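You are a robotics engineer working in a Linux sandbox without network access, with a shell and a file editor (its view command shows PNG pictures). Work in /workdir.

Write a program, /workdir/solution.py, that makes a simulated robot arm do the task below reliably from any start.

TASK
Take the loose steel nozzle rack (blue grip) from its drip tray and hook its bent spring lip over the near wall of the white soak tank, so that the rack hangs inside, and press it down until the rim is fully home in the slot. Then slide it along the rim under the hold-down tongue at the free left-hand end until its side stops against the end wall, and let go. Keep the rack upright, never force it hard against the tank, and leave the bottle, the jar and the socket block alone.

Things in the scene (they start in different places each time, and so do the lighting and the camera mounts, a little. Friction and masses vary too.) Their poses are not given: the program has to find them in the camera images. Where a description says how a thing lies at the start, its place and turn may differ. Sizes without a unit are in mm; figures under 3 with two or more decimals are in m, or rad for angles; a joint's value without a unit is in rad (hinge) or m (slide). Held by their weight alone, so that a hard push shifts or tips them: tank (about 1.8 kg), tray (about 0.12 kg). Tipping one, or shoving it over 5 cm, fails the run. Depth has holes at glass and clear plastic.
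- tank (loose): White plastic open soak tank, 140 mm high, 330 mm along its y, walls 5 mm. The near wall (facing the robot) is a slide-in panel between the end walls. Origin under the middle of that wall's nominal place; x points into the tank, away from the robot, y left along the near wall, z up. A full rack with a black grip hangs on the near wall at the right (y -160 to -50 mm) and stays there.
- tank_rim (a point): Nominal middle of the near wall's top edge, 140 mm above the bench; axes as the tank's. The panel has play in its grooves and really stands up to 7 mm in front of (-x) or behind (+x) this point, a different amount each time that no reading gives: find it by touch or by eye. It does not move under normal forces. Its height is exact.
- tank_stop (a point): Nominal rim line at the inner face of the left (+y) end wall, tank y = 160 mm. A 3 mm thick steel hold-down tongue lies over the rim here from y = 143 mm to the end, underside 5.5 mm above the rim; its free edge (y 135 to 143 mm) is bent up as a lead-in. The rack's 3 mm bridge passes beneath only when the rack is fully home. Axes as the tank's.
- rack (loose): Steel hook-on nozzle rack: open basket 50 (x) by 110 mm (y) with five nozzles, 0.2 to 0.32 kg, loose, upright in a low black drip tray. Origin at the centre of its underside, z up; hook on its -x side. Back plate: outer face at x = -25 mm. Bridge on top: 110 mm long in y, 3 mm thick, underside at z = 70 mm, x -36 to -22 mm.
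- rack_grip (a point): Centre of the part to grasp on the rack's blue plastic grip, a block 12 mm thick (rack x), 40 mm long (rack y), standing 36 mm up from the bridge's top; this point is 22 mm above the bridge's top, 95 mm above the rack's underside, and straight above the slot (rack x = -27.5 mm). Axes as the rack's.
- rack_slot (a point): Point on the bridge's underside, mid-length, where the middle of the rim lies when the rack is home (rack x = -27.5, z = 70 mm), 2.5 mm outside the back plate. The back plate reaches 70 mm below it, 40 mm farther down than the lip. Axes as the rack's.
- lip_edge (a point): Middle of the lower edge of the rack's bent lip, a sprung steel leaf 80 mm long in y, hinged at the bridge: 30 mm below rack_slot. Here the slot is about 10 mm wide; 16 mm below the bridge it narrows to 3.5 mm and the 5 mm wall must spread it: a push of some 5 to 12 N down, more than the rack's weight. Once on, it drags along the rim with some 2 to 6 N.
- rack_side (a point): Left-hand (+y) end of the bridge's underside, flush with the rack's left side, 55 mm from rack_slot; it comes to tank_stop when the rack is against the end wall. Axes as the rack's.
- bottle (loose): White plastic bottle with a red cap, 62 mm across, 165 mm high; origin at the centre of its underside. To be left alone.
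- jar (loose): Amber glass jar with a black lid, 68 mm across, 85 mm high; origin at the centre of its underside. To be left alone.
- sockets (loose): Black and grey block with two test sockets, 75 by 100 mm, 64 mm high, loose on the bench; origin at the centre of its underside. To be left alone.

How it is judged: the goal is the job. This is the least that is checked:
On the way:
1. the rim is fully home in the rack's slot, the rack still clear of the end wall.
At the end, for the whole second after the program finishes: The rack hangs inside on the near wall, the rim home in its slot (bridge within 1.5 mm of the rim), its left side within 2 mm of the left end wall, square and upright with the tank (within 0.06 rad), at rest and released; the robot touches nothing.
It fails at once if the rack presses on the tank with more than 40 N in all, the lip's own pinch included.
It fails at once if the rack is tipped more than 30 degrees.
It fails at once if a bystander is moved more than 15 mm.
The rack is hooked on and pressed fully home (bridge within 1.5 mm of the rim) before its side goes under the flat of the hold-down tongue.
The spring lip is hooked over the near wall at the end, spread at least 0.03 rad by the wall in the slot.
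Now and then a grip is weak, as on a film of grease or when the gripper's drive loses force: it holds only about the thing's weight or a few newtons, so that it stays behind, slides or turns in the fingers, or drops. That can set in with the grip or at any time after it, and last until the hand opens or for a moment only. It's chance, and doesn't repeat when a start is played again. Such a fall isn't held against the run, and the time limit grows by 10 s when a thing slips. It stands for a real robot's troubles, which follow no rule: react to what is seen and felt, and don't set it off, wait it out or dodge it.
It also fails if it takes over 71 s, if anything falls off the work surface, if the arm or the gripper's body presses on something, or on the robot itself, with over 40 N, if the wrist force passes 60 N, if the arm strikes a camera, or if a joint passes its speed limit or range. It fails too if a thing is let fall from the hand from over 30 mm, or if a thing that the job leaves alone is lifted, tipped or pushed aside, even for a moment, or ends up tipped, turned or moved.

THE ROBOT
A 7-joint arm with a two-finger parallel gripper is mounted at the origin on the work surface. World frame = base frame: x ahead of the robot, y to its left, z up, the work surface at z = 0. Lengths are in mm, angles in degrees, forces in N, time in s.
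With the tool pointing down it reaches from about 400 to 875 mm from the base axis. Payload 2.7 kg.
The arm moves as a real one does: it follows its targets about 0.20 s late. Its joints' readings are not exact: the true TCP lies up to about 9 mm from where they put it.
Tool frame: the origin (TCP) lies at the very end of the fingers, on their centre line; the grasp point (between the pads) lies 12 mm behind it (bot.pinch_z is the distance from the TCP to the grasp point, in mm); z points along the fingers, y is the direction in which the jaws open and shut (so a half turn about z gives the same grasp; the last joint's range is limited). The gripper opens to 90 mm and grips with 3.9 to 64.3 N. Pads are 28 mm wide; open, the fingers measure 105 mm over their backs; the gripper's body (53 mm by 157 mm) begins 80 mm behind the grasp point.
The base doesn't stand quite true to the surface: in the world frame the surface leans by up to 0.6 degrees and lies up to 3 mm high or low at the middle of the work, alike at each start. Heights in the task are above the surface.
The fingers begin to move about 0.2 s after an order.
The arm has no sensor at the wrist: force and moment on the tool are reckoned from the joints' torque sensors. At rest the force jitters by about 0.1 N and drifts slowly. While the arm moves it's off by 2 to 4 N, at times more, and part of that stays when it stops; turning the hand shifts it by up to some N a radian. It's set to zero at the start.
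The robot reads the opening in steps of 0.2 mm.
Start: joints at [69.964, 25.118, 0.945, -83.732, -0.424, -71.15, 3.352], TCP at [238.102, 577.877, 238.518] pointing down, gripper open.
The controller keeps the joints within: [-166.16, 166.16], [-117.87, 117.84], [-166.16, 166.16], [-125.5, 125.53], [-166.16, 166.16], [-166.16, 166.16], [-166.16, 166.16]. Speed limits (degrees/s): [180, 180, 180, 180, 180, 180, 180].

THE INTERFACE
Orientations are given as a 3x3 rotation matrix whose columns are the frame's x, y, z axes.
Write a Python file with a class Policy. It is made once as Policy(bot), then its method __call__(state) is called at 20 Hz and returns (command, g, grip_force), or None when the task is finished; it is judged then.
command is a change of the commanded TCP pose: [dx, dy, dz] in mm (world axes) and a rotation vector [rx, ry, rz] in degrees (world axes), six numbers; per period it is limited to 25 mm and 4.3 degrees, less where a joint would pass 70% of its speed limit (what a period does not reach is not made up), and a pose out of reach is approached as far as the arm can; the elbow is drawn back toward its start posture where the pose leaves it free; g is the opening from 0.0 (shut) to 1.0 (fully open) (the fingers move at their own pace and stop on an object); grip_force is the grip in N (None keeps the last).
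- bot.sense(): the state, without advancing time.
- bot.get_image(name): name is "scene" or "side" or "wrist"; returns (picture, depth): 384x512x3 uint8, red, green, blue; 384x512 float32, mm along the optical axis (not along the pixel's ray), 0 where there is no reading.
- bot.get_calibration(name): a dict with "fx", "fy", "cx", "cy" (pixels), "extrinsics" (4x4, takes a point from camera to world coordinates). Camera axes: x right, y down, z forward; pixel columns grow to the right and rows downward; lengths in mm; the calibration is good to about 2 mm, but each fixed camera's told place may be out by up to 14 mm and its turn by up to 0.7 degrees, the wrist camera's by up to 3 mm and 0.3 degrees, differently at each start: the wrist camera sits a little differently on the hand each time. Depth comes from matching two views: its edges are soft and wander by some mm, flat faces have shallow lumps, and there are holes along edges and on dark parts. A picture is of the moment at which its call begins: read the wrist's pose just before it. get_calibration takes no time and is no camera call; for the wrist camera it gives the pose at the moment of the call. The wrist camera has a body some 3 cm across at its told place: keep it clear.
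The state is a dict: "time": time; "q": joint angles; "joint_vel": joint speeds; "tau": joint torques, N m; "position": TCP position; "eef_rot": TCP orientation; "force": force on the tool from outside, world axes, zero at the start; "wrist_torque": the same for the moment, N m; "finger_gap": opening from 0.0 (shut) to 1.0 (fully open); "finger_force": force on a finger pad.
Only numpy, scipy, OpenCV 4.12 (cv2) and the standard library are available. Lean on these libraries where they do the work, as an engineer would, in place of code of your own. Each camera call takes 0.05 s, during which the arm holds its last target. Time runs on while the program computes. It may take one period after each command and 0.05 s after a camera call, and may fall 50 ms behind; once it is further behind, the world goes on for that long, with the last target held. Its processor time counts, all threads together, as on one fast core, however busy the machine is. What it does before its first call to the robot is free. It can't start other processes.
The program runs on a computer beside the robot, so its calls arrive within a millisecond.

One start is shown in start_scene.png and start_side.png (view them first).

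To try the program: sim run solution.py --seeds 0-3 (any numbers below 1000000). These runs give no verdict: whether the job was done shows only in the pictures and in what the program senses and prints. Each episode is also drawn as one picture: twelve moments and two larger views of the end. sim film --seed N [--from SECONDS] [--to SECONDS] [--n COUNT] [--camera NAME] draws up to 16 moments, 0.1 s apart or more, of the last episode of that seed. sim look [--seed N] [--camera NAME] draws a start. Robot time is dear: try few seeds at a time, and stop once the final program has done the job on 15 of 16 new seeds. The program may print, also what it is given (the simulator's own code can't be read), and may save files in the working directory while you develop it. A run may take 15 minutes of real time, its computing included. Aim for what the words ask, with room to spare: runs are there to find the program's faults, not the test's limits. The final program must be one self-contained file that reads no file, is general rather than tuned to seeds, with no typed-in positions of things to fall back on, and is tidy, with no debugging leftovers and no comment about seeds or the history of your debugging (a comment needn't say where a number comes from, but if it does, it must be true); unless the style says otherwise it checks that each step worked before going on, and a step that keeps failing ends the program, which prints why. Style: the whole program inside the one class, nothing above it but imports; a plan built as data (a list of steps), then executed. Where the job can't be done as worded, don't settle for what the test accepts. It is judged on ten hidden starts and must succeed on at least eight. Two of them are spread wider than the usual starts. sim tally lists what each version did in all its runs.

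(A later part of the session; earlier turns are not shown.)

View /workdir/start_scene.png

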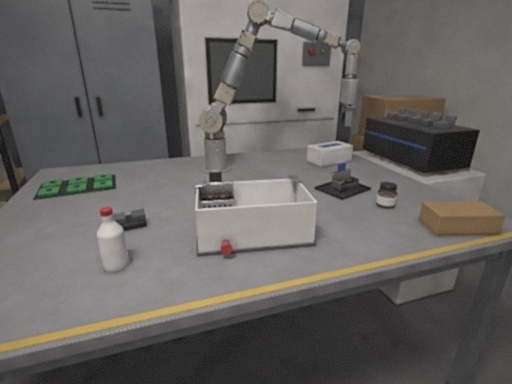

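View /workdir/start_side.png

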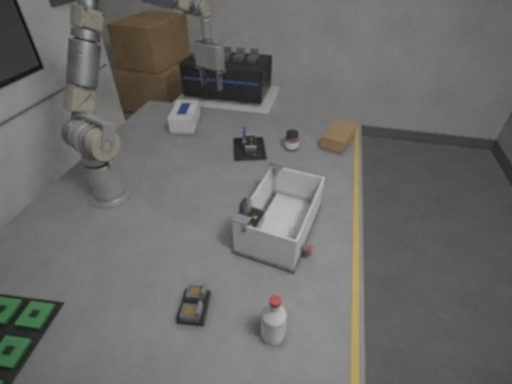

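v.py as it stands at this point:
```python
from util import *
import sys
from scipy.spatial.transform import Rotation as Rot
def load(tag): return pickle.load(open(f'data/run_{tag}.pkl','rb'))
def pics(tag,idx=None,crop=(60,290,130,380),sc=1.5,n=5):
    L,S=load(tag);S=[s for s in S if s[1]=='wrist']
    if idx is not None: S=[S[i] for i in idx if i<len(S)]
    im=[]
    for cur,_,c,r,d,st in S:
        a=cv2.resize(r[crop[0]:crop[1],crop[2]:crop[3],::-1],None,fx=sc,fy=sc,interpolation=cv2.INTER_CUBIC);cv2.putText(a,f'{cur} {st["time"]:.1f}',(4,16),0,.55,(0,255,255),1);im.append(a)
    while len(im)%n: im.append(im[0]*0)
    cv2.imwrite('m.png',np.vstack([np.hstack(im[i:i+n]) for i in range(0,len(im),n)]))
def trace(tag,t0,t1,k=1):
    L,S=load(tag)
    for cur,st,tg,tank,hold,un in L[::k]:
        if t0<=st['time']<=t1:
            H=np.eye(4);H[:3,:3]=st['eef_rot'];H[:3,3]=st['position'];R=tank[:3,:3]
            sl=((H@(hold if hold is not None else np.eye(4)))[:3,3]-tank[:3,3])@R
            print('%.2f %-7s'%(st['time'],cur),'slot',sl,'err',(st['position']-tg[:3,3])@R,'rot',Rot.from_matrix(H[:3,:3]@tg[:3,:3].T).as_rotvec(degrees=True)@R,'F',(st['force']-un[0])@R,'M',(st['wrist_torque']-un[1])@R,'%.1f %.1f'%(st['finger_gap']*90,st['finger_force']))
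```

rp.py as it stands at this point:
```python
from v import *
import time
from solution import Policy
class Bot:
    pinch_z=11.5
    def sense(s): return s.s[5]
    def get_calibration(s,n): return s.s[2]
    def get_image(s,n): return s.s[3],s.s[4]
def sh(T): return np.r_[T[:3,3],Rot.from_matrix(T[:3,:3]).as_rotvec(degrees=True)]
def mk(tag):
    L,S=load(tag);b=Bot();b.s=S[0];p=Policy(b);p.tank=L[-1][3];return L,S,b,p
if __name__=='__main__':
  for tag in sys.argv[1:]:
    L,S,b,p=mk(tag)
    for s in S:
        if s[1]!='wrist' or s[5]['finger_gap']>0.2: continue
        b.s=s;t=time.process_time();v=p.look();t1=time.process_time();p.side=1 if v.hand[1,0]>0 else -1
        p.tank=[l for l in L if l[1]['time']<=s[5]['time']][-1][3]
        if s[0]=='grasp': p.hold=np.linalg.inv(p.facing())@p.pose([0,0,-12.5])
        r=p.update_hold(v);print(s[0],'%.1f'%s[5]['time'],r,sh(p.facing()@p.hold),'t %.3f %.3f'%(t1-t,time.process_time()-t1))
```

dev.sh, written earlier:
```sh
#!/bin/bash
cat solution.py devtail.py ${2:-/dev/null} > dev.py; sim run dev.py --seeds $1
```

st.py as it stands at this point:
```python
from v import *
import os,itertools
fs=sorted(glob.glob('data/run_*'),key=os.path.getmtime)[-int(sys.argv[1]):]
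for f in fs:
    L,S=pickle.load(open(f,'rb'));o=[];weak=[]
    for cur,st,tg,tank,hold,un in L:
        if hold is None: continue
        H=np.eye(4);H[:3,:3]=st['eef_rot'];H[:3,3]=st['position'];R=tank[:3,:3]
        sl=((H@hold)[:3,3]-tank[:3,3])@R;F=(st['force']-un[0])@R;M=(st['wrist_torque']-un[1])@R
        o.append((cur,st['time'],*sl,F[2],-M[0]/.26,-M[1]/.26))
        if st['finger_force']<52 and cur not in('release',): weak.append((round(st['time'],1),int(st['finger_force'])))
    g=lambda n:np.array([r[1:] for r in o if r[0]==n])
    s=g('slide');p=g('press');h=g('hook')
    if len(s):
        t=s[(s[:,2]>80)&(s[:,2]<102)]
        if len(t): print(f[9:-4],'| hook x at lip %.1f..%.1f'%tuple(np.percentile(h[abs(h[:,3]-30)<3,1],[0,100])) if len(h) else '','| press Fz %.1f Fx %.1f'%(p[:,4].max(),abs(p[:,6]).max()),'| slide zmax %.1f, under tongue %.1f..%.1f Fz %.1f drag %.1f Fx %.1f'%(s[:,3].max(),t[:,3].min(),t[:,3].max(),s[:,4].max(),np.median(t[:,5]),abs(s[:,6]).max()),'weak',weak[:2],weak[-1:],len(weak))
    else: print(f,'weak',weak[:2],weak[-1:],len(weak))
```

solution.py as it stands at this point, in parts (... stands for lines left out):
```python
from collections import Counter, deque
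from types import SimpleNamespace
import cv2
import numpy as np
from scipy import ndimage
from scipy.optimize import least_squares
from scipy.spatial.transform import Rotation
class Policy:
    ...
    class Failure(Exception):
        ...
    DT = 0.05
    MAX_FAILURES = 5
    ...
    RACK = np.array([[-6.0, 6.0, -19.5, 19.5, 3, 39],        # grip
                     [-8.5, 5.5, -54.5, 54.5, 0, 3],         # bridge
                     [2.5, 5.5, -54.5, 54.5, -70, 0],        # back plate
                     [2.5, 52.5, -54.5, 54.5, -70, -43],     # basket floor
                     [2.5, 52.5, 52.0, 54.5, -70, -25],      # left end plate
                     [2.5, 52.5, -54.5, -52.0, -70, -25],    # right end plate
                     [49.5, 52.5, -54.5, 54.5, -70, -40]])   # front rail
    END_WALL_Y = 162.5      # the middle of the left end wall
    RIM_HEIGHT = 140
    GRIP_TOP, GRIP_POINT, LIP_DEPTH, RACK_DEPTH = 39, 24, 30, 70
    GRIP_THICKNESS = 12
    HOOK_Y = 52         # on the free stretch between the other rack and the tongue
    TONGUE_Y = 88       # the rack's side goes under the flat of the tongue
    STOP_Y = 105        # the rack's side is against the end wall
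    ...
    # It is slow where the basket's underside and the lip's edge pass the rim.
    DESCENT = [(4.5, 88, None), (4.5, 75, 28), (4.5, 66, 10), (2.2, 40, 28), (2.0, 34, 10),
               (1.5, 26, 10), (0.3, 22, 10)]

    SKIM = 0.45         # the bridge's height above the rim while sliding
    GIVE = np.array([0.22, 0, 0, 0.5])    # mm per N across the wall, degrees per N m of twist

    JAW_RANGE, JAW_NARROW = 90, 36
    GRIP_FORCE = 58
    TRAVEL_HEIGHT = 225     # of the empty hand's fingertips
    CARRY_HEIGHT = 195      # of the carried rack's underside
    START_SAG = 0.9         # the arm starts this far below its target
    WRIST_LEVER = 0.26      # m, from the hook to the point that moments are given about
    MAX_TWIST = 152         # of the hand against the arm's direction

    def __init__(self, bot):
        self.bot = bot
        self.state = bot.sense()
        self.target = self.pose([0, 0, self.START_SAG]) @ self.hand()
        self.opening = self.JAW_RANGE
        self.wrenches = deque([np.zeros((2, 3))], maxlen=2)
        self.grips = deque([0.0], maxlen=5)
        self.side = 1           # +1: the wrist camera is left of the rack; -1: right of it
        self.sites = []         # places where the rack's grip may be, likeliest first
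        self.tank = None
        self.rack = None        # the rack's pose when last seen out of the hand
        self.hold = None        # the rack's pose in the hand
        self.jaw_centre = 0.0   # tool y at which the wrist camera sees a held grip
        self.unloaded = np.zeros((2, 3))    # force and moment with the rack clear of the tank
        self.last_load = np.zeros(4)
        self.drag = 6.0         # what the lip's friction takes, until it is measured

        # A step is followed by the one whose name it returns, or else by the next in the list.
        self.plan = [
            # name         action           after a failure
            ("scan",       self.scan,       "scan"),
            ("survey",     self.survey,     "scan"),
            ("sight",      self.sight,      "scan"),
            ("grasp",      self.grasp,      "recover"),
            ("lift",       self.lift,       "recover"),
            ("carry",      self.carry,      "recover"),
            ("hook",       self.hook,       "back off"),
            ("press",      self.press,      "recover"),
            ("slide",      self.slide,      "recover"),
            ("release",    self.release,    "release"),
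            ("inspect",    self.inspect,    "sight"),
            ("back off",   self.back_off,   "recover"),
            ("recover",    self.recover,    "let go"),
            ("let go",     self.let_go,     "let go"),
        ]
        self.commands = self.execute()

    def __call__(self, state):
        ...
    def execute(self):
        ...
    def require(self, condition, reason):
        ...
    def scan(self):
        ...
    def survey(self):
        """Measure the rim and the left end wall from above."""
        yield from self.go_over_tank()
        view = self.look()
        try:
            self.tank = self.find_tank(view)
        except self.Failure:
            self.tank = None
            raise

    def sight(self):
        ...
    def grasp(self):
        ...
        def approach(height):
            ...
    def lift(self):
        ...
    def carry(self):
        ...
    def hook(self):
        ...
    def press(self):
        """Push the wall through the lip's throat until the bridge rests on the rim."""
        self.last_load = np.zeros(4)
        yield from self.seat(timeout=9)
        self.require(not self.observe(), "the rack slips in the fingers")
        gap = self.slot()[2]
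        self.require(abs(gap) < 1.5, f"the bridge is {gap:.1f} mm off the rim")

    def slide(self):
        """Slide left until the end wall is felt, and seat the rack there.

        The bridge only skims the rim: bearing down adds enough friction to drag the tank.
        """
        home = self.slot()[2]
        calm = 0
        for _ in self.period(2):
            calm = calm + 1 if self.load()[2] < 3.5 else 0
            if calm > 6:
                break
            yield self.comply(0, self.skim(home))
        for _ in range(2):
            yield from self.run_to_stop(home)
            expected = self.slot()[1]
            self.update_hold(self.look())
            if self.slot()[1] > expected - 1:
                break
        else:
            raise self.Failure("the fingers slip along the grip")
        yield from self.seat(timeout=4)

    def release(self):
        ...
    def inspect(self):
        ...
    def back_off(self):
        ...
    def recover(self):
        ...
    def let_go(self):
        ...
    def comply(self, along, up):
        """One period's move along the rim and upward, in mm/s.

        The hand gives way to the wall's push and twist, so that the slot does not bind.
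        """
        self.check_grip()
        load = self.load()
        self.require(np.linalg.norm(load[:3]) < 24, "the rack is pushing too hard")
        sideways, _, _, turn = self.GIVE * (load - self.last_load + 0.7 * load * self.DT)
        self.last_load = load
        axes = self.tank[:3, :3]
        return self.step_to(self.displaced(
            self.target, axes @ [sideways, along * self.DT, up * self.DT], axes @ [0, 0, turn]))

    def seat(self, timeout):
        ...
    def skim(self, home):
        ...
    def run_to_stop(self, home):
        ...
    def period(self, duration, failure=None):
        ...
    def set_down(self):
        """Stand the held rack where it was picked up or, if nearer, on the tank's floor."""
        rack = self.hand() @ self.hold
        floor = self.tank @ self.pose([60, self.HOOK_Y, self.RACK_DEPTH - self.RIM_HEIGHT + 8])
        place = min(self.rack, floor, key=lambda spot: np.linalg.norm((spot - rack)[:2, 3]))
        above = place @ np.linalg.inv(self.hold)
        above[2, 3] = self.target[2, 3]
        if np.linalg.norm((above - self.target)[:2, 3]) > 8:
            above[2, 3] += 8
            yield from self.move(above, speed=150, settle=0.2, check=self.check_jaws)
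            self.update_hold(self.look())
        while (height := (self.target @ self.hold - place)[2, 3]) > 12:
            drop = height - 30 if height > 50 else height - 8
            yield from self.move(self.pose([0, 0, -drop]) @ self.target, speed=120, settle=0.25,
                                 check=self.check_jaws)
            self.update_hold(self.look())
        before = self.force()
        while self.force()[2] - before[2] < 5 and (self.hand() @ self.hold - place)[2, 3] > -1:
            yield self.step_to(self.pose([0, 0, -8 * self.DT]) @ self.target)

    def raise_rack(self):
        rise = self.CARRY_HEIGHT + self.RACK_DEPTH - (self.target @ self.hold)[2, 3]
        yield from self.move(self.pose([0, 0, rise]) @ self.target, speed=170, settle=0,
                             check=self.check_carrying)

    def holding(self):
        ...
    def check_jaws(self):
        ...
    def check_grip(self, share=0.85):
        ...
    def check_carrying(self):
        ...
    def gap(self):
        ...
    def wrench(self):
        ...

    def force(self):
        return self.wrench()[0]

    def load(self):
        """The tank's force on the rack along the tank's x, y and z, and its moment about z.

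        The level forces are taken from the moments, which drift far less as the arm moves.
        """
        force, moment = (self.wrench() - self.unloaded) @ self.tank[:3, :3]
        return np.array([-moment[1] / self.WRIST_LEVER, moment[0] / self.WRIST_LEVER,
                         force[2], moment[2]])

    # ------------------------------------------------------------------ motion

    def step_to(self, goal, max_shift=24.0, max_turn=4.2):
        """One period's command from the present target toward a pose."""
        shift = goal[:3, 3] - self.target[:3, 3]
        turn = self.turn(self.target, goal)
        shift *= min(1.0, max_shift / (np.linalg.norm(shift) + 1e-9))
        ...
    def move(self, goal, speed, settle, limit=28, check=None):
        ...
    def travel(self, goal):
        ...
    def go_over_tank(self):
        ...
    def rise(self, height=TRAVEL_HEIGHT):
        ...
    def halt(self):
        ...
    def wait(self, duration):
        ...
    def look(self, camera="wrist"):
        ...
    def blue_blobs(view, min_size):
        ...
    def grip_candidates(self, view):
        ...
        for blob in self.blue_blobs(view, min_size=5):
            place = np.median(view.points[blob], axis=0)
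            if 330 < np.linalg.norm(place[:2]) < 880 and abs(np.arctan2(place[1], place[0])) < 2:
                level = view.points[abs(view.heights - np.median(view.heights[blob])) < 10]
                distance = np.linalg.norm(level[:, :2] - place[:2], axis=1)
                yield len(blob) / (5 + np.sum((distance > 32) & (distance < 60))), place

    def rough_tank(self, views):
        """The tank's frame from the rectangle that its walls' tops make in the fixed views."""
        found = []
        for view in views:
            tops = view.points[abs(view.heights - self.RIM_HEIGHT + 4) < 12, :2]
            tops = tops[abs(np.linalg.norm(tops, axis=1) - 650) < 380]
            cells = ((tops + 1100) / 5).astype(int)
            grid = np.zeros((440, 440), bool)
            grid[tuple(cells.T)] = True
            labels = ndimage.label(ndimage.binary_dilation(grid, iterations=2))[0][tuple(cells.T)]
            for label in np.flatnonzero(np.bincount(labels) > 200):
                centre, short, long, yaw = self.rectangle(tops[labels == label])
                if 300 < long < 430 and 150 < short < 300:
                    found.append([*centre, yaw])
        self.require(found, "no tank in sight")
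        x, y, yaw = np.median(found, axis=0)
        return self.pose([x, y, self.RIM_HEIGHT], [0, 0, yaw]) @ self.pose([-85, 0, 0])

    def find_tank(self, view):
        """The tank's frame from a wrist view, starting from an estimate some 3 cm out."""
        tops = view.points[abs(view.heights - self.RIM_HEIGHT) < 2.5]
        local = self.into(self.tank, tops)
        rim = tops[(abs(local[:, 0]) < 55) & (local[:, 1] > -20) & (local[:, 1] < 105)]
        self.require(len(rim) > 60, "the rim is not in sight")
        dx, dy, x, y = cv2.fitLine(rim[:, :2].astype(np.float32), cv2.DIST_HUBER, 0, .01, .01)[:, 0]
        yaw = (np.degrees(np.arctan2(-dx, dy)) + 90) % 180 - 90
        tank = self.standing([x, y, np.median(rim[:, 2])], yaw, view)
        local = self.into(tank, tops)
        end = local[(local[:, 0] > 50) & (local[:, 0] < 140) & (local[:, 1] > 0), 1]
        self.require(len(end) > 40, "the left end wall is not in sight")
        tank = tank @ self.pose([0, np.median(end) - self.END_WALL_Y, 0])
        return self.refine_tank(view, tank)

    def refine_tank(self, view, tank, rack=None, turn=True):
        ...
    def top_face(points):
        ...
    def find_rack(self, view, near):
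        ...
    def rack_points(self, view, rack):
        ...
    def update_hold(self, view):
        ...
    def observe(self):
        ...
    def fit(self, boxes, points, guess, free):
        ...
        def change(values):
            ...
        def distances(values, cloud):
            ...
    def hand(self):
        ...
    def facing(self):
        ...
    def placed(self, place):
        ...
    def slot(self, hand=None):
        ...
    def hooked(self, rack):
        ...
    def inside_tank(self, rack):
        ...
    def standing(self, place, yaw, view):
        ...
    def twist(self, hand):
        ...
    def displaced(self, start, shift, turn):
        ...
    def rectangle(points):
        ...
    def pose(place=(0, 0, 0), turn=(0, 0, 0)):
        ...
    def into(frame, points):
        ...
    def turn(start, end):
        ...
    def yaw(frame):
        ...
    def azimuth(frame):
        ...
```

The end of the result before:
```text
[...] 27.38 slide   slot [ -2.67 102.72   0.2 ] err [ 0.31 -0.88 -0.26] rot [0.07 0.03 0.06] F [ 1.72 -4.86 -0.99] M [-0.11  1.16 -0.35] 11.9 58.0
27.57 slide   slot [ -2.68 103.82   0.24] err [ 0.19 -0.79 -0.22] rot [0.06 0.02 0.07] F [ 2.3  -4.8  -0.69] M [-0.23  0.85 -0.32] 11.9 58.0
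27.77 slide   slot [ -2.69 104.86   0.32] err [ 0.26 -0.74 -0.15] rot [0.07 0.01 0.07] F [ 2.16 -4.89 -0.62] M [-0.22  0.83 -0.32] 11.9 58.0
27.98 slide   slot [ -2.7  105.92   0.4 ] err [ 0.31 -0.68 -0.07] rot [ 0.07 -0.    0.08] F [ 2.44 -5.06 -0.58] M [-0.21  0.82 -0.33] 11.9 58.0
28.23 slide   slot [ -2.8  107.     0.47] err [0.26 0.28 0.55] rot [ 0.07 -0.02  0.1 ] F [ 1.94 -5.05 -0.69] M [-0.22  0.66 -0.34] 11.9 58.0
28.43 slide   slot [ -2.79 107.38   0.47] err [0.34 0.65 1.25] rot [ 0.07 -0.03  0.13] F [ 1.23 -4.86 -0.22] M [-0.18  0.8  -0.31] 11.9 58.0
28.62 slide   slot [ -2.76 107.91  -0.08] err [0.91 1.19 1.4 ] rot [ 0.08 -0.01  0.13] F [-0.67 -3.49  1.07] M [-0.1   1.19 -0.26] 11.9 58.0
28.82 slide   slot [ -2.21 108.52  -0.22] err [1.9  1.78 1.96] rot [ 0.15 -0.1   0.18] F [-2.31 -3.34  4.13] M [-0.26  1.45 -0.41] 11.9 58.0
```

```bash
cd /workdir; cat > t6.py <<'E'
from v import *
import os
X=[]
for f in sorted(glob.glob('data/run_*'),key=os.path.getmtime)[-14:]:
    L,S=pickle.load(open(f,'rb'));R=L[-1][3][:3,:3]
    ref=[l for l in L if l[0]=='hook'][-25:-15]
    W=lambda st:np.r_[(st['force']@R)[:2],-(st['wrist_torque']@R)[1]/.26,(st['wrist_torque']@R)[0]/.26]
    w0=np.mean([W(l[1]) for l in ref],0)
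    h=np.array([W(l[1])-w0 for l in L if l[0]=='hook' or (l[0]=='carry')])[-115:-20]
    r=np.array([W(l[1])-w0 for l in L if l[0]=='release' and l[1]['finger_gap']>.25])
    i=np.array([W(l[1])-w0 for l in L if l[0]=='inspect'])
    print(f[9:-4],'release',r[:4].mean(0),'inspect',i[-8:].mean(0),'hook sd',h.std(0))
    X.append(np.vstack([h[::5],np.repeat(r[:4],3,0),i[::3]]))
X=np.vstack(X)
for a in (0,.25,.5,.75,1): print(a,np.sqrt(((a*X[:,:2]+(1-a)*X[:,2:])**2).mean(0)))
E
python3 t6.py
```

```text
495_26 release [ 1.81 -3.89 -0.5   0.67] inspect [ 0.02 -2.54 -0.42  0.29] hook sd [0.84 0.98 0.26 0.2 ]
576_-80 release [ 0.37 -0.42  0.14  0.03] inspect [ 0.15 -0.92  0.23 -0.  ] hook sd [0.79 0.84 0.21 0.27]
480_-65 release [ 1.17 -0.53  0.69 -0.26] inspect [0.57 1.27 0.58 0.35] hook sd [0.69 1.21 0.33 0.64]
520_-34 release [-0.07 -0.27  0.5  -0.04] inspect [-0.19 -0.96  0.07 -0.96] hook sd [0.74 0.49 0.76 0.65]
504_12 release [-0.15 -0.84  0.06 -0.47] inspect [-0.8  -1.49 -1.79  0.38] hook sd [0.86 0.64 0.62 0.44]
487_111 release [-1.89 -0.17 -0.63 -0.64] inspect [-2.28 -0.27 -1.18 -0.26] hook sd [0.93 0.73 0.57 0.43]
583_-34 release [ 0.84  1.02 -0.31 -0.94] inspect [-0.17 -0.39  1.3  -0.59] hook sd [0.74 0.74 0.83 0.67]
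570_38 release [-0.86 -1.18  0.07  0.44] inspect [-0.86 -1.3   0.13 -0.78] hook sd [0.82 0.73 0.09 0.4 ]
570_-59 release [ 0.3   0.19 -0.1   0.08] inspect [-0.27  1.48 -0.91  0.56] hook sd [0.64 0.66 0.55 0.59]
564_-13 release [-3.43 -0.65  0.58 -0.55] inspect [-3.79  0.37  0.57 -0.35] hook sd [0.97 0.65 0.17 0.33]
546_-25 release [ 0.36 -0.3   0.58 -0.33] inspect [0.58 0.71 0.51 1.01] hook sd [1.05 0.51 0.97 0.52]
592_103 release [ 0.07  0.98  0.29 -0.06] inspect [ 0.35  0.54  0.34 -0.17] hook sd [0.63 1.01 0.29 0.22]
468_-25 release [-0.33  0.7  -0.06  0.16] inspect [-0.97 -0.03  0.25  0.7 ] hook sd [0.77 0.75 0.4  0.4 ]
535_-75 release [ 1.   -0.49 -1.18  0.57] inspect [-0.42  0.66 -0.86 -0.6 ] hook sd [0.72 0.94 0.81 0.71]
0 [0.74 0.63]
0.25 [0.63 0.54]
0.5 [0.71 0.68]
0.75 [0.93 0.94]
1 [1.21 1.26]
```

```bash
cd /workdir; python3 - <<'E'
exec(open('ed.py').read())
cut('        The level forces are taken','    # ------------------------------------------------------------------ motion','''        The level forces are taken mostly from the moments, which drift less as the arm moves.
        """
        force, moment = (self.wrench() - self.unloaded) @ self.tank[:3, :3]
        level = (force[:2] + 2 * np.array([-moment[1], moment[0]]) / self.WRIST_LEVER) / 3
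        return np.r_[level, force[2], moment[2]]

''')
cut('        sideways, _, _, turn = self.GIVE','        axes = self','''        wall = load[[0, 3]]
        steady = wall - np.clip(wall, -self.DRIFT, self.DRIFT)
        self.creep = np.clip(self.creep + self.GIVE * steady * self.DT, -self.CREEP, self.CREEP)
        given = self.GIVE * wall + self.creep
        (sideways, turn), self.given = given - self.given, given
''')
cut('    GIVE = np','\n    JAW_RANGE, JAW','''    # Giving way to the wall: first its push (mm, N), then its twist (degrees, N m).
    GIVE = np.array([0.22, 0.5])    # at once, per unit of load; as much again each second
    CREEP = np.array([1.0, 0.6])    # the most that a lasting load adds
    DRIFT = np.array([0.7, 0.1])    # loads as small as this may be drift
''')
rep('''        self.last_load = np.zeros(4)
        self.drag''','''        self.given = self.creep = np.zeros(2)   # how far the hand has given way
        self.drag''')
rep('''        self.last_load = np.zeros(4)
''','''        self.given = self.creep = np.zeros(2)
''')
cut('            expected = self.slot()[1]','        yield from self.seat(timeout=4)','''            place = self.hold[0, 3]
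            self.observe()
            if abs(self.hold[0, 3] - place) < 1 and self.slot()[1] > self.STOP_Y - 1.5:
                break
        else:
            raise self.Failure("the rack does not slide with the hand")
''')
save()
E
cat > hack1.py <<'E'

def HACK(s,o):
    k=int(s.tag.split('_')[0]) if s.tag else 0
    when={570:('lift',1.3),564:('carry',0.7),583:('carry',2.1),592:('hook',0.8),535:('slide',3.0),546:('press',0.1)}.get(k)
    if when is None: return o
    if s.cur==when[0] and s.ff is None: s.ff=s.state['time']+when[1]
    if s.ff is not None and s.state['time']>s.ff:
        if o[1]>0.1: s.ff=1e9
        else: return o[0],o[1],3.9
    return o
E
./dev.sh 10-12 hack1.py | grep -v -E 'scan|survey|drawn' | cut -c1-190;  ./dev.sh 14-14 hack1.py | grep -v -E 'scan|survey|drawn' | cut -c1-190
```

```text
seed 10: ran (37.53 s, 0.13 s of it while the program computed)
  peaks (forces smoothed over 0.04 s; joint_speed as a share of its limit): {'wrist_N': 12.41, 'joint_speed': 0.29}
  printed:
      tag 570_-59
      [6.3] sight rack [ 356.67 -408.46   71.38    0.44    0.22    8.31]
      [9.9] grasp hold [  1.34  -0.43 -11.68  -0.07  -0.    -0.  ] slot [-162.35 -369.57  -66.03] load [-0.21  0.09  2.87 -0.04] gap 11.9 ff 39
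      [10.1] lift hold [  1.34  -0.43 -11.68  -0.07  -0.    -0.  ] slot [-162.36 -369.56  -66.38] load [ 0.1  -0.31  2.84 -0.01] gap 11.9 ff 38
    10.1 s: lift failed: the grip has gone weak
      [11.6] recover
      [14.8] grasp hold [  1.34  -0.43 -12.48   0.06  -0.     0.  ] slot [-161.98 -368.76  -65.99] load [ 0.16 -0.07 -0.96 -0.02] gap 11.9 ff 58
      [16.6] lift hold [  1.45  -0.31 -12.43  -0.04   0.     0.  ] slot [-161.94 -367.76  111.34] load [ 1.12 -0.55 -4.28  0.12] gap 11.9 ff 58
      [19.6] carry hold [  1.14  -0.38 -12.46  -0.01   0.     0.  ] slot [ 4.   52.19 88.6 ] load [ 0.48 -0.23 -3.71  0.11] gap 11.9 ff 58
      [23.9] hook hold [  1.14  -0.38 -12.46  -0.01   0.     0.  ] slot [ 0.89 52.36 23.48] load [ 0.12  0.03 -0.15 -0.16] gap 11.9 ff 58
      [27.4] press hold [  1.21  -0.38 -12.39   0.03   0.     0.  ] slot [ 0.38 52.34  0.15] load [-2.87  0.06 10.03 -0.09] gap 11.9 ff 58
      [34.1] slide hold [  0.96  -0.42 -12.47  -0.09   0.     0.  ] slot [  0.61 107.29   0.04] load [-0.41 -5.55  8.59 -0.12] gap 11.9 ff 58
      [34.7] release
    The rack hangs 0.2 mm above the rim and -0.4 mm from the end wall.
      [36.1] inspect rel [  0.36 105.9    0.18   0.02   0.05   0.2 ] tank [581.15 -70.38 137.42   0.29   0.48 -10.07]
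seed 11: ran (44.96 s, 0.06 s of it while the program computed)
  peaks (forces smoothed over 0.04 s; joint_speed as a share of its limit): {'wrist_N': 13.51, 'joint_speed': 0.25}
  printed:
      tag 564_-13
      [6.5] sight rack [ 463.64 -428.42   70.26    0.49    0.71  -16.36]
      [10.1] grasp hold [ -1.52  -0.59 -11.15  -0.01   0.    -0.  ] slot [  -3.34 -438.99  -66.14] load [-0.68  0.78  7.08 -0.04] gap 11.9 ff 58
      [11.9] lift hold [ -1.58  -0.51 -10.91  -0.04   0.    -0.  ] slot [  -5.7  -438.52  111.12] load [ 0.15  0.65 -3.33  0.09] gap 11.9 ff 58
      [12.9] carry hold [ -1.58  -0.51 -10.91  -0.04   0.    -0.  ] slot [  -3.04 -295.53  128.55] load [-0.35  0.45 -4.03 -0.01] gap 11.9 ff 4
    12.9 s: carry failed: the grip has gone weak
      [18.9] recover
      [22.1] grasp hold [ -1.66  -0.66 -12.53  -0.09   0.    -0.  ] slot [  -0.86 -438.83  -66.04] load [ 0.08 -0.08  1.28 -0.03] gap 11.9 ff 58
      [24.0] lift hold [ -1.67  -0.65 -12.61  -0.11   0.     0.  ] slot [  -3.13 -437.19  112.61] load [ 0.08  0.22 -4.22  0.04] gap 11.9 ff 58
      [27.1] carry hold [ -1.7   -0.62 -12.49  -0.05   0.     0.  ] slot [ 5.35 52.36 88.91] load [ 0.19 -0.13 -4.04  0.04] gap 11.9 ff 58
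      [31.4] hook hold [ -1.7   -0.62 -12.49  -0.05   0.     0.  ] slot [ 1.28 52.4  23.67] load [ 0.67  0.1  -0.    0.02] gap 11.9 ff 58
      [34.9] press hold [ -1.58  -0.59 -12.52  -0.14   0.     0.  ] slot [ 0.7  52.4   0.04] load [-0.95 -0.16  9.37  0.05] gap 11.9 ff 58
      [41.5] slide hold [ -1.76  -0.78 -12.5   -0.1    0.     0.  ] slot [  0.99 107.08   0.05] load [-0.24 -4.83  8.33 -0.16] gap 11.9 ff 58
      [42.1] release
    The rack hangs 0.3 mm above the rim and -0.3 mm from the end wall.
      [43.5] inspect rel [  0.48 106.03   0.26   0.03   0.05   0.58] tank [568.54  -1.12 137.79   0.33   0.89 -13.76]
seed 12: ran (42.93 s, 0.12 s of it while the program computed)
  peaks (forces smoothed over 0.04 s; joint_speed as a share of its limit): {'wrist_N': 12.37, 'joint_speed': 0.31}
  printed:
      tag 583_-34
      [5.3] sight rack [489.04 404.24  76.42   0.35   0.75  13.74]
      [8.8] grasp hold [  0.39  -0.42 -12.25  -0.     0.     0.  ] slot [-175.31  415.3   -68.78] load [ 0.81  0.33 -1.44 -0.07] gap 11.9 ff 58
      [10.7] lift hold [  0.31  -0.29 -12.26  -0.1   -0.    -0.  ] slot [-175.85  416.32  103.15] load [ 0.87 -0.34 -3.8  -0.27] gap 11.9 ff 58
      [13.1] carry hold [  0.31  -0.29 -12.26  -0.1   -0.    -0.  ] slot [  4.98  53.41 104.22] load [ 0.87 -0.59 -4.07 -0.35] gap 11.9 ff 4
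    13.1 s: carry failed: the grip has gone weak
      [18.3] recover
      [21.9] grasp hold [  0.37  -1.21 -12.48  -0.18   0.    -0.  ] slot [ 61.53  52.39 -51.42] load [-0.4   0.68  0.72  0.  ] gap 11.9 ff 58
      [23.6] lift hold [  0.24  -1.27 -12.55  -0.05  -0.    -0.  ] slot [ 60.37  52.97 105.86] load [ 0.21 -0.12 -2.52 -0.08] gap 11.9 ff 58
      [24.9] carry hold [  0.35  -1.16 -12.5   -0.13  -0.    -0.  ] slot [ 4.42 51.98 88.88] load [-1.66  0.4   0.2  -0.19] gap 11.9 ff 58
      [29.2] hook hold [  0.35  -1.16 -12.5   -0.13  -0.    -0.  ] slot [ 0.92 52.38 23.48] load [-0.09 -0.05  0.2  -0.05] gap 11.9 ff 58
      [32.5] press hold [  0.38  -1.24 -12.43  -0.17  -0.    -0.  ] slot [-0.5  52.76  0.12] load [-2.59 -0.01  6.84  0.01] gap 11.9 ff 58
      [39.5] slide hold [  0.52  -1.39 -12.49  -0.28  -0.    -0.  ] slot [ -0.76 105.42   0.19] load [-0.96 -6.    8.19 -0.11] gap 11.9 ff 58
      [40.0] release
    The rack hangs 0.1 mm above the rim and -0.4 mm from the end wall.
      [41.5] inspect rel [ -0.2  105.4    0.17   0.02   0.02   0.09] tank [597.63 -33.24 140.84   0.37   0.7   -9.42]
3 run
seed 14: ran (34.46 s, 0.21 s of it while the program computed)
  peaks (forces smoothed over 0.04 s; joint_speed as a share of its limit): {'wrist_N': 11.39, 'joint_speed': 0.37}
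  printed:
      tag 592_103
      [4.5] sight rack [538.83 425.98  74.24   0.48   0.7   24.31]
      [8.1] grasp hold [  1.26  -0.38 -12.17  -0.07  -0.     0.  ] slot [ -7.04 332.46 -68.27] load [ 0.28  0.28 -0.32 -0.02] gap 11.9 ff 58
      [10.0] lift hold [  1.04  -0.33 -12.17  -0.1   -0.     0.  ] slot [ -8.46 334.06 105.62] load [ 0.15  0.61 -3.28 -0.14] gap 11.9 ff 58
      [12.2] carry hold [  1.17  -0.38 -12.12  -0.    -0.     0.  ] slot [ 4.42 52.37 88.28] load [ 0.31  0.37 -3.14 -0.09] gap 11.9 ff 58
      [16.5] hook hold [  1.17  -0.38 -12.12  -0.    -0.     0.  ] slot [ 1.01 52.34 23.47] load [ 0.12 -0.34 -0.1   0.13] gap 11.9 ff 4
      [16.5] press hold [  1.17  -0.38 -12.12  -0.    -0.     0.  ] slot [ 1.01 52.34 23.47] load [ 0.12 -0.34 -0.1   0.13] gap 11.9 ff 4
    16.5 s: press failed: the grip has gone weak
      [17.6] recover
      [20.7] grasp hold [  1.28  -1.28 -12.5   -0.14  -0.     0.  ] slot [ 0.04 52.54 18.9 ] load [-1.04 -1.15  0.42 -0.16] gap 11.9 ff 58
      [23.9] press hold [  1.33  -1.2  -12.43  -0.1   -0.    -0.  ] slot [-0.09 52.68  0.06] load [-2.19  0.9   9.07 -0.11] gap 11.9 ff 58
      [31.0] slide hold [  1.35  -1.4  -12.48  -0.3   -0.    -0.  ] slot [ -0.48 105.88   0.09] load [-0.21 -6.81  8.39 -0.25] gap 11.9 ff 58
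      [31.6] release
    The rack hangs 0.5 mm above the rim and -0.4 mm from the end wall.
      [33.0] inspect rel [ -0.67 105.32   0.48   0.01   0.01  -0.24] tank [608.35 102.04 139.2    0.5    0.67  10.01]
1 run
```

```bash
cd /workdir; python3 - <<'E'
exec(open('ed.py').read())
rep('''            self.tank = None
            raise
''','''            self.tank = None
            raise
        x, y, z = self.into(self.tank, view.points).T
        self.tank_floor = np.median(z[(abs(x - 95) < 35) & (abs(y - 40) < 70)])
''')
rep('''        self.rack = None  ''','''        self.tank_floor = None  # its z in the tank's frame
        self.rack = None  ''')
rep('self.RACK_DEPTH - self.RIM_HEIGHT + 8])','self.tank_floor + self.RACK_DEPTH])')
rep('''speed=170, settle=0,
                             check=self.check_carrying)''','''speed=170, settle=0,
                             check=self.check_grip)''')
save()
E
cat > hack2.py <<'E'

def HACK(s,o):
    k=int(s.tag.split('_')[0]) if s.tag else 0
    when={570:('lift',1.05),564:('carry',0.5),583:('carry',2.1),592:('hook',2.2),535:('slide',3.0),546:('press',0.1)}.get(k)
    if when is None: return o
    if s.cur==when[0] and s.ff is None and s.state['finger_force']>55: s.ff=s.state['time']+when[1]
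    if s.ff is not None and s.ff<s.state['time']<s.ff+0.35: return o[0],15/90,o[2]
    return o
E
(./dev.sh 10-12 hack2.py;./dev.sh 14-14 hack2.py) | grep -v -E 'survey|drawn' | cut -c1-190
```

```text
seed 10: stopped at 20.78 s: the arm or the gripper's body pressed on something with over 40 N (arm wrist2 on table_c0) (20.78 s)
  peaks (forces smoothed over 0.04 s; joint_speed as a share of its limit): {'wrist_N': 18.58, 'joint_speed': 0.33}
  printed:
      [0.1] scan tank [570.34 -59.76 140.     0.     0.   -10.13] side -1 sites [[351.0, -402.0, 108.0], [56.0, 627.0, 117.0]]
      tag 570_-59
      [6.3] sight rack [ 356.67 -408.46   71.38    0.44    0.22    8.31]
      [9.8] grasp hold [  1.55  -0.53 -11.83  -0.1    0.    -0.  ] slot [-162.12 -369.6   -66.07] load [-1.47  2.09 10.05 -0.03] gap 11.9 ff 58
      [11.4] lift hold [  1.44  -0.34 -11.71  -0.03   0.    -0.  ] slot [-162.14 -369.42   48.81] load [ 1.29 -0.43 -2.73 -0.32] gap 15.0 ff 0
    11.4 s: lift failed: the grip has gone weak
      [11.8] recover hold [  1.44  -0.34 -11.71  -0.03   0.    -0.  ] slot [-161.63 -369.6    54.96] load [ 0.61 -0.1  -1.83 -0.33] gap 0.4 ff 0
    11.8 s: recover failed: the jaws are 0.4 mm apart, not on the grip
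      [12.7] let go
      [12.8] scan tank [580.89 -72.33 137.35   0.29   0.48  -9.91] side -1 sites [[359.0, -409.0, 192.0], [58.0, 626.0, 117.0]]
      [20.8] sight rack [ 358.51 -408.92  192.14    0.15    0.1     8.26]
seed 11: stopped at 21.53 s: the arm or the gripper's body pressed on something with over 40 N (arm upper2 on table_c0) (21.53 s, 0.07 s of it while the program computed)
  peaks (forces smoothed over 0.04 s; joint_speed as a share of its limit): {'wrist_N': 18.41, 'joint_speed': 0.69}
  printed:
      [0.1] scan tank [564.22 -13.83 140.     0.     0.   -12.52] side -1 sites [[470.0, -445.0, 110.0], [57.0, 608.0, 110.0]]
      tag 564_-13
      [6.5] sight rack [ 463.64 -428.42   70.26    0.49    0.71  -16.36]
      [10.2] grasp hold [ -1.48  -0.73 -11.46   0.03   0.     0.  ] slot [  -3.21 -439.1   -66.2 ] load [-2.96  2.97 15.57 -0.01] gap 11.9 ff 58
      [12.1] lift hold [ -1.85  -0.61 -11.4   -0.03   0.     0.  ] slot [  -5.95 -438.55  112.59] load [ 0.06  0.73 -2.87  0.05] gap 11.9 ff 58
      [13.1] carry hold [ -1.85  -0.61 -11.4   -0.03   0.     0.  ] slot [  -2.33 -280.06  129.24] load [-0.09  0.54 -0.97  0.04] gap 15.0 ff 0
    13.1 s: carry failed: the grip has gone weak
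      [13.5] recover hold [ -1.85  -0.61 -11.4   -0.03   0.     0.  ] slot [  -1.17 -271.45  130.98] load [ 0.05  0.33 -1.45  0.05] gap 0.4 ff 0
    13.5 s: recover failed: the jaws are 0.4 mm apart, not on the grip
      [14.1] let go
      [14.2] scan tank [568.7   -3.15 137.94   0.33   0.89 -13.47] side -1 sites [[506.0, -268.0, 268.0], [58.0, 599.0, 101.0], [68.0, 651.0, 111.0]]
      [21.5] sight rack [ 506.24 -267.83  267.88    0.15    0.48  -14.73]
seed 12: ran (20.72 s, 0.12 s of it while the program computed)
  peaks (forces smoothed over 0.04 s; joint_speed as a share of its limit): {'wrist_N': 3.58, 'joint_speed': 0.31}
  printed:
      [0.1] scan tank [583.13 -34.83 140.     0.     0.    -9.49] side 1 sites [[503.0, 398.0, 80.0], [48.0, 602.0, 104.0]]
      tag 583_-34
      [5.3] sight rack [489.04 404.24  76.42   0.35   0.75  13.74]
      [9.0] grasp hold [  0.39  -0.15 -12.22  -0.07   0.    -0.  ] slot [-175.3   415.48  -68.86] load [ 1.15  0.92  1.38 -0.08] gap 11.9 ff 58
      [10.8] lift hold [  0.31  -0.09 -12.19  -0.18   0.     0.  ] slot [-175.91  416.4   103.16] load [ 0.46  0.12 -2.54  0.16] gap 11.9 ff 58
      [13.4] carry hold [  0.31  -0.09 -12.19  -0.18   0.     0.  ] slot [ 4.77 52.64 90.83] load [ 0.89 -0.46 -0.91 -0.22] gap 15.0 ff 0
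    13.4 s: carry failed: the grip has gone weak
      [13.8] recover hold [  0.31  -0.09 -12.19  -0.18   0.     0.  ] slot [ 5.48 53.09 88.98] load [ 0.81 -0.38 -0.33 -0.15] gap 0.4 ff 0
    13.8 s: recover failed: the jaws are 0.4 mm apart, not on the grip
      [14.4] let go
      [14.5] scan tank [597.23 -34.84 140.71   0.37   0.7   -9.1 ] side 1 sites [[612.0, 16.0, 230.0], [48.0, 602.0, 106.0]]
      [15.5] scan tank [586.65 -33.81 140.     0.     0.    -9.74] side 1 sites [[612.0, 16.0, 230.0], [48.0, 602.0, 106.0]]
      [16.5] scan tank [586.97 -33.19 140.     0.     0.    -9.19] side 1 sites [[612.0, 16.0, 230.0], [48.0, 602.0, 106.0]]
      [17.5] scan tank [582.44 -34.28 140.     0.     0.    -8.84] side 1 sites [[612.0, 16.0, 230.0], [48.0, 602.0, 106.0]]
      [18.5] scan tank [578.72 -33.13 140.     0.     0.    -9.45] side 1 sites [[612.0, 16.0, 230.0], [48.0, 602.0, 106.0]]
3 run
seed 14: ran (46.78 s, 0.33 s of it while the program computed)
  peaks (forces smoothed over 0.04 s; joint_speed as a share of its limit): {'wrist_N': 10.94, 'joint_speed': 0.37}
  printed:
      [0.1] scan tank [592.17 103.19 140.     0.     0.    10.29] side 1 sites [[543.0, 416.0, 99.0], [50.0, 613.0, 82.0]]
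      tag 592_103
      [4.5] sight rack [538.83 425.98  74.24   0.48   0.7   24.31]
      [8.1] grasp hold [  1.16  -0.49 -12.16  -0.06   0.     0.  ] slot [ -7.16 332.46 -68.25] load [ 0.53  0.2  -1.13  0.02] gap 11.9 ff 58
      [10.0] lift hold [  1.17  -0.49 -12.16  -0.05  -0.    -0.  ] slot [ -8.32 334.09 105.62] load [ 0.21  0.76 -2.47 -0.25] gap 11.9 ff 58
      [12.3] carry hold [  1.13  -0.57 -12.13  -0.08   0.    -0.  ] slot [ 4.41 52.34 88.21] load [ 0.3   0.3  -2.82 -0.08] gap 11.9 ff 58
      [15.2] hook hold [  1.13  -0.57 -12.13  -0.08   0.    -0.  ] slot [ 2.6  52.35 38.11] load [-3.22  0.21 10.13  0.13] gap 11.3 ff 58
    15.2 s: hook failed: the rack met the rim
      [16.1] back off hold [  1.13  -0.57 -12.13  -0.08   0.    -0.  ] slot [ 2.16 53.16 91.66] load [ 0.79  0.14  0.13 -0.04] gap 11.3 ff 58
      [17.4] carry hold [ -0.03  -0.65 -33.05   0.11   0.    -0.  ] slot [ 3.42 52.07 67.86] load [-0.52 -0.04  1.42 -0.06] gap 11.3 ff 58
    17.4 s: carry failed: the rack has slipped too far
      [22.2] recover
      [25.6] grasp hold [  1.31  -0.69 -12.43  -0.03   0.    -0.  ] slot [ 61.16  52.37 -51.73] load [ 0.06  0.23 -2.09 -0.01] gap 11.9 ff 58
      [27.4] lift hold [  1.35  -0.64 -12.42  -0.17   0.    -0.  ] slot [ 59.97  53.97 108.56] load [ 0.81  0.32 -3.16 -0.03] gap 11.9 ff 58
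      [28.7] carry hold [  1.28  -0.75 -12.45  -0.05   0.    -0.  ] slot [ 4.93 52.23 88.95] load [-0.13  0.12 -1.89 -0.05] gap 11.9 ff 58
      [33.0] hook hold [  1.28  -0.75 -12.45  -0.05   0.    -0.  ] slot [ 1.02 52.34 23.48] load [ 0.29 -0.02 -0.79  0.06] gap 11.9 ff 58
      [36.5] press hold [  1.21  -0.86 -12.37  -0.03  -0.    -0.  ] slot [-0.3  52.93  0.04] load [-2.63 -0.16  8.46  0.06] gap 11.9 ff 58
      [43.3] slide hold [  1.23  -0.83 -12.42  -0.36  -0.    -0.  ] slot [ -0.4  105.5    0.06] load [-0.16 -6.39  8.35 -0.25] gap 11.9 ff 58
      [43.9] release
    The rack hangs 0.3 mm above the rim and -0.7 mm from the end wall.
      [45.4] inspect rel [  0.22 105.68   0.33   0.     0.01  -0.  ] tank [608.74 101.6  139.43   0.5    0.67  10.24]
1 run
```

```bash
cd /workdir; python3 -c "
from v import *
im=[]
for t,c in (('570_-59',10),('564_-13',11),('583_-34',12)):
    import os
    f=sorted(glob.glob(f'pics/film_*_{c}.png'),key=os.path.getmtime)[-1];a=cv2.imread(f);im.append(a[675:])
cv2.imwrite('m.png',np.vstack(im))"
```

View /workdir/m.png

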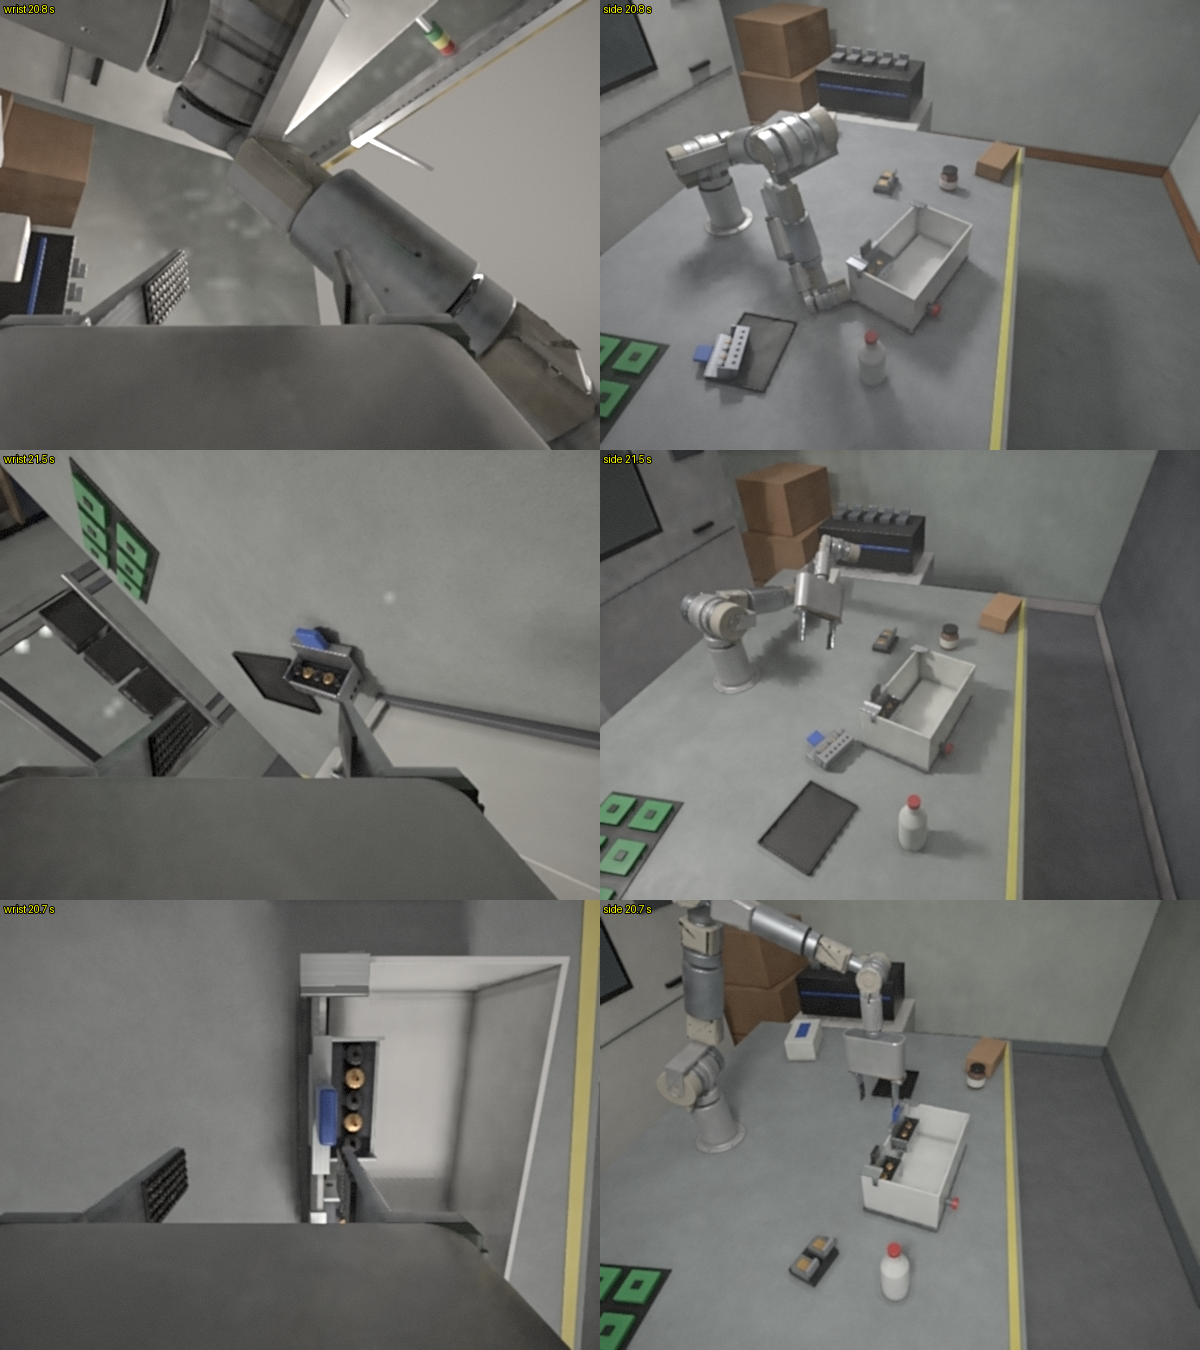

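```bash
cd /workdir; python3 - <<'E'
exec(open('ed.py').read())
cut('    def rough_tank','    def find_tank','''    def rough_tank(self, views):
        """The tank's frame from the outline that its walls' tops make in the fixed views."""
        cell, reach = 5, 1000
        grid = np.zeros((2 * reach // cell,) * 2, np.float32)
        for view in views:
            tops = view.points[abs(view.heights - self.RIM_HEIGHT + 3) < 10, :2]
            tops = tops[abs(np.linalg.norm(tops, axis=1) - 650) < 345]
            columns, rows = ((tops + reach) / cell).astype(int).T
            grid[rows, columns] = 1
        grid = cv2.GaussianBlur(cv2.dilate(grid, None), (0, 0), 1.5)
        matches = []
        for yaw in range(-60, 61, 3):
            outline = np.zeros((81, 81), np.float32)
            corners = cv2.boxPoints(((40, 40), tuple(np.divide(self.TANK_SIZE, cell)), yaw))
            cv2.polylines(outline, [np.round(corners).astype(np.int32)], True, 1)
            _, score, _, at = cv2.minMaxLoc(cv2.filter2D(grid, -1, outline / outline.sum()))
            matches.append((score, at, yaw))
        score, at, yaw = max(matches)
        self.require(score > 0.5, "no tank in sight")
        centre = (np.array(at) + 0.5) * cell - reach
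        return (self.pose([*centre, self.RIM_HEIGHT], [0, 0, yaw])
                @ self.pose([-self.TANK_SIZE[0] / 2, 0, 0]))

''')
rep('''    END_WALL_Y =''','''    TANK_SIZE = (185, 325)  # between the middles of its walls
    END_WALL_Y =''')
save()
E
cat > t7.py <<'E'
from rp import *
import os
for f in sorted(glob.glob('data/run_*')):
    L,S,b,p=mk(f[9:-4]);p.tank=None;vs=[]
    for s in S[:2]:
        b.s=s;vs.append(p.look(s[1]))
    t=time.process_time();T=p.rough_tank(vs);t=time.process_time()-t
    c=sorted([(round(a,1),int(x[0]),int(x[1])) for v in vs for a,x in p.grip_candidates(v)])[::-1]
    p.tank=T;b.s=S[2];v=p.look();T2=p.find_tank(v);q=p.into(T2,v.points);top=abs(q[:,2])<2
    print(f[9:-4].ljust(8),'%.2f'%t,sh(np.linalg.inv(T2)@T)[[0,1,5]],'far %.0f h %.1f'%(np.median(q[top&(q[:,0]>100)&(abs(q[:,1]-60)<60),0]),np.median(v.heights[top&(abs(q[:,0])<3)])),c)
E
OMP_NUM_THREADS=1 python3 t7.py
```

```text
468_-25  0.73 [-4.51  5.46 -2.04] far 183 h 140.0 [(np.float64(35.0), 338, -341), (np.float64(11.3), 339, -342), (np.float64(1.0), 63, 621), (np.float64(0.8), 70, 623)]
480_-65  0.77 [-6.76  4.39 -1.53] far 186 h 139.3 [(np.float64(9.6), 429, 300), (np.float64(7.6), 438, 305), (np.float64(0.8), 51, 613)]
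487_111  0.74 [-3.93 -5.98 -0.25] far 182 h 139.6 [(np.float64(15.2), 445, -260), (np.float64(8.9), 451, -257), (np.float64(0.7), 52, 605), (np.float64(0.3), 59, 611)]
495_26   0.79 [1.48 5.19 2.73] far 182 h 139.7 [(np.float64(8.6), 530, 409), (np.float64(4.4), 543, 408), (np.float64(0.7), 71, 624), (np.float64(0.3), 65, 622)]
504_12   0.79 [-4.69 -2.84  3.31] far 178 h 140.4 [(np.float64(4.6), 365, 291), (np.float64(2.9), 369, 300), (np.float64(0.7), 73, 627), (np.float64(0.2), 69, 607)]
520_-34  0.81 [ 8.26 -6.35  0.24] far 190 h 139.8 [(np.float64(37.6), 489, -483), (np.float64(21.0), 504, -483), (np.float64(0.7), 57, 606), (np.float64(0.2), 77, 598)]
535_-75  0.61 [  4.53 -11.75   0.71] far 188 h 140.0 [(np.float64(7.0), 369, 358), (np.float64(1.8), 357, 342), (np.float64(0.6), 53, 609)]
546_-25  0.65 [-0.71 -9.84 -1.85] far 183 h 140.4 [(np.float64(13.5), 547, 284), (np.float64(3.9), 539, 264), (np.float64(0.9), 63, 602), (np.float64(0.4), 78, 624)]
564_-13  0.60 [  6.72 -13.92   1.47] far 189 h 139.8 [(np.float64(34.8), 470, -445), (np.float64(12.0), 461, -448), (np.float64(0.9), 56, 608), (np.float64(0.6), 56, 601)]
570_-59  0.67 [-5.45  3.44  0.91] far 184 h 139.6 [(np.float64(28.8), 350, -402), (np.float64(12.6), 352, -402), (np.float64(0.6), 56, 626)]
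570_38   0.67 [ 0.25 -4.42  0.62] far 190 h 140.0 [(np.float64(14.3), 488, -306), (np.float64(10.4), 484, -317), (np.float64(0.7), 53, 615), (np.float64(0.3), 64, 626)]
576_-80  0.70 [ 5.14 -3.18  0.54] far 190 h 139.9 [(np.float64(33.2), 400, -444), (np.float64(14.9), 397, -445), (np.float64(0.7), 72, 616)]
583_-34  0.66 [ 0.23 -8.27  0.1 ] far 186 h 139.7 [(np.float64(7.1), 502, 397), (np.float64(5.2), 481, 392), (np.float64(0.8), 47, 602), (np.float64(0.3), 74, 610)]
592_103  0.71 [-7.32 -5.29  1.62] far 182 h 139.8 [(np.float64(8.1), 542, 416), (np.float64(3.8), 537, 416), (np.float64(0.9), 50, 613), (np.float64(0.4), 59, 613)]
```

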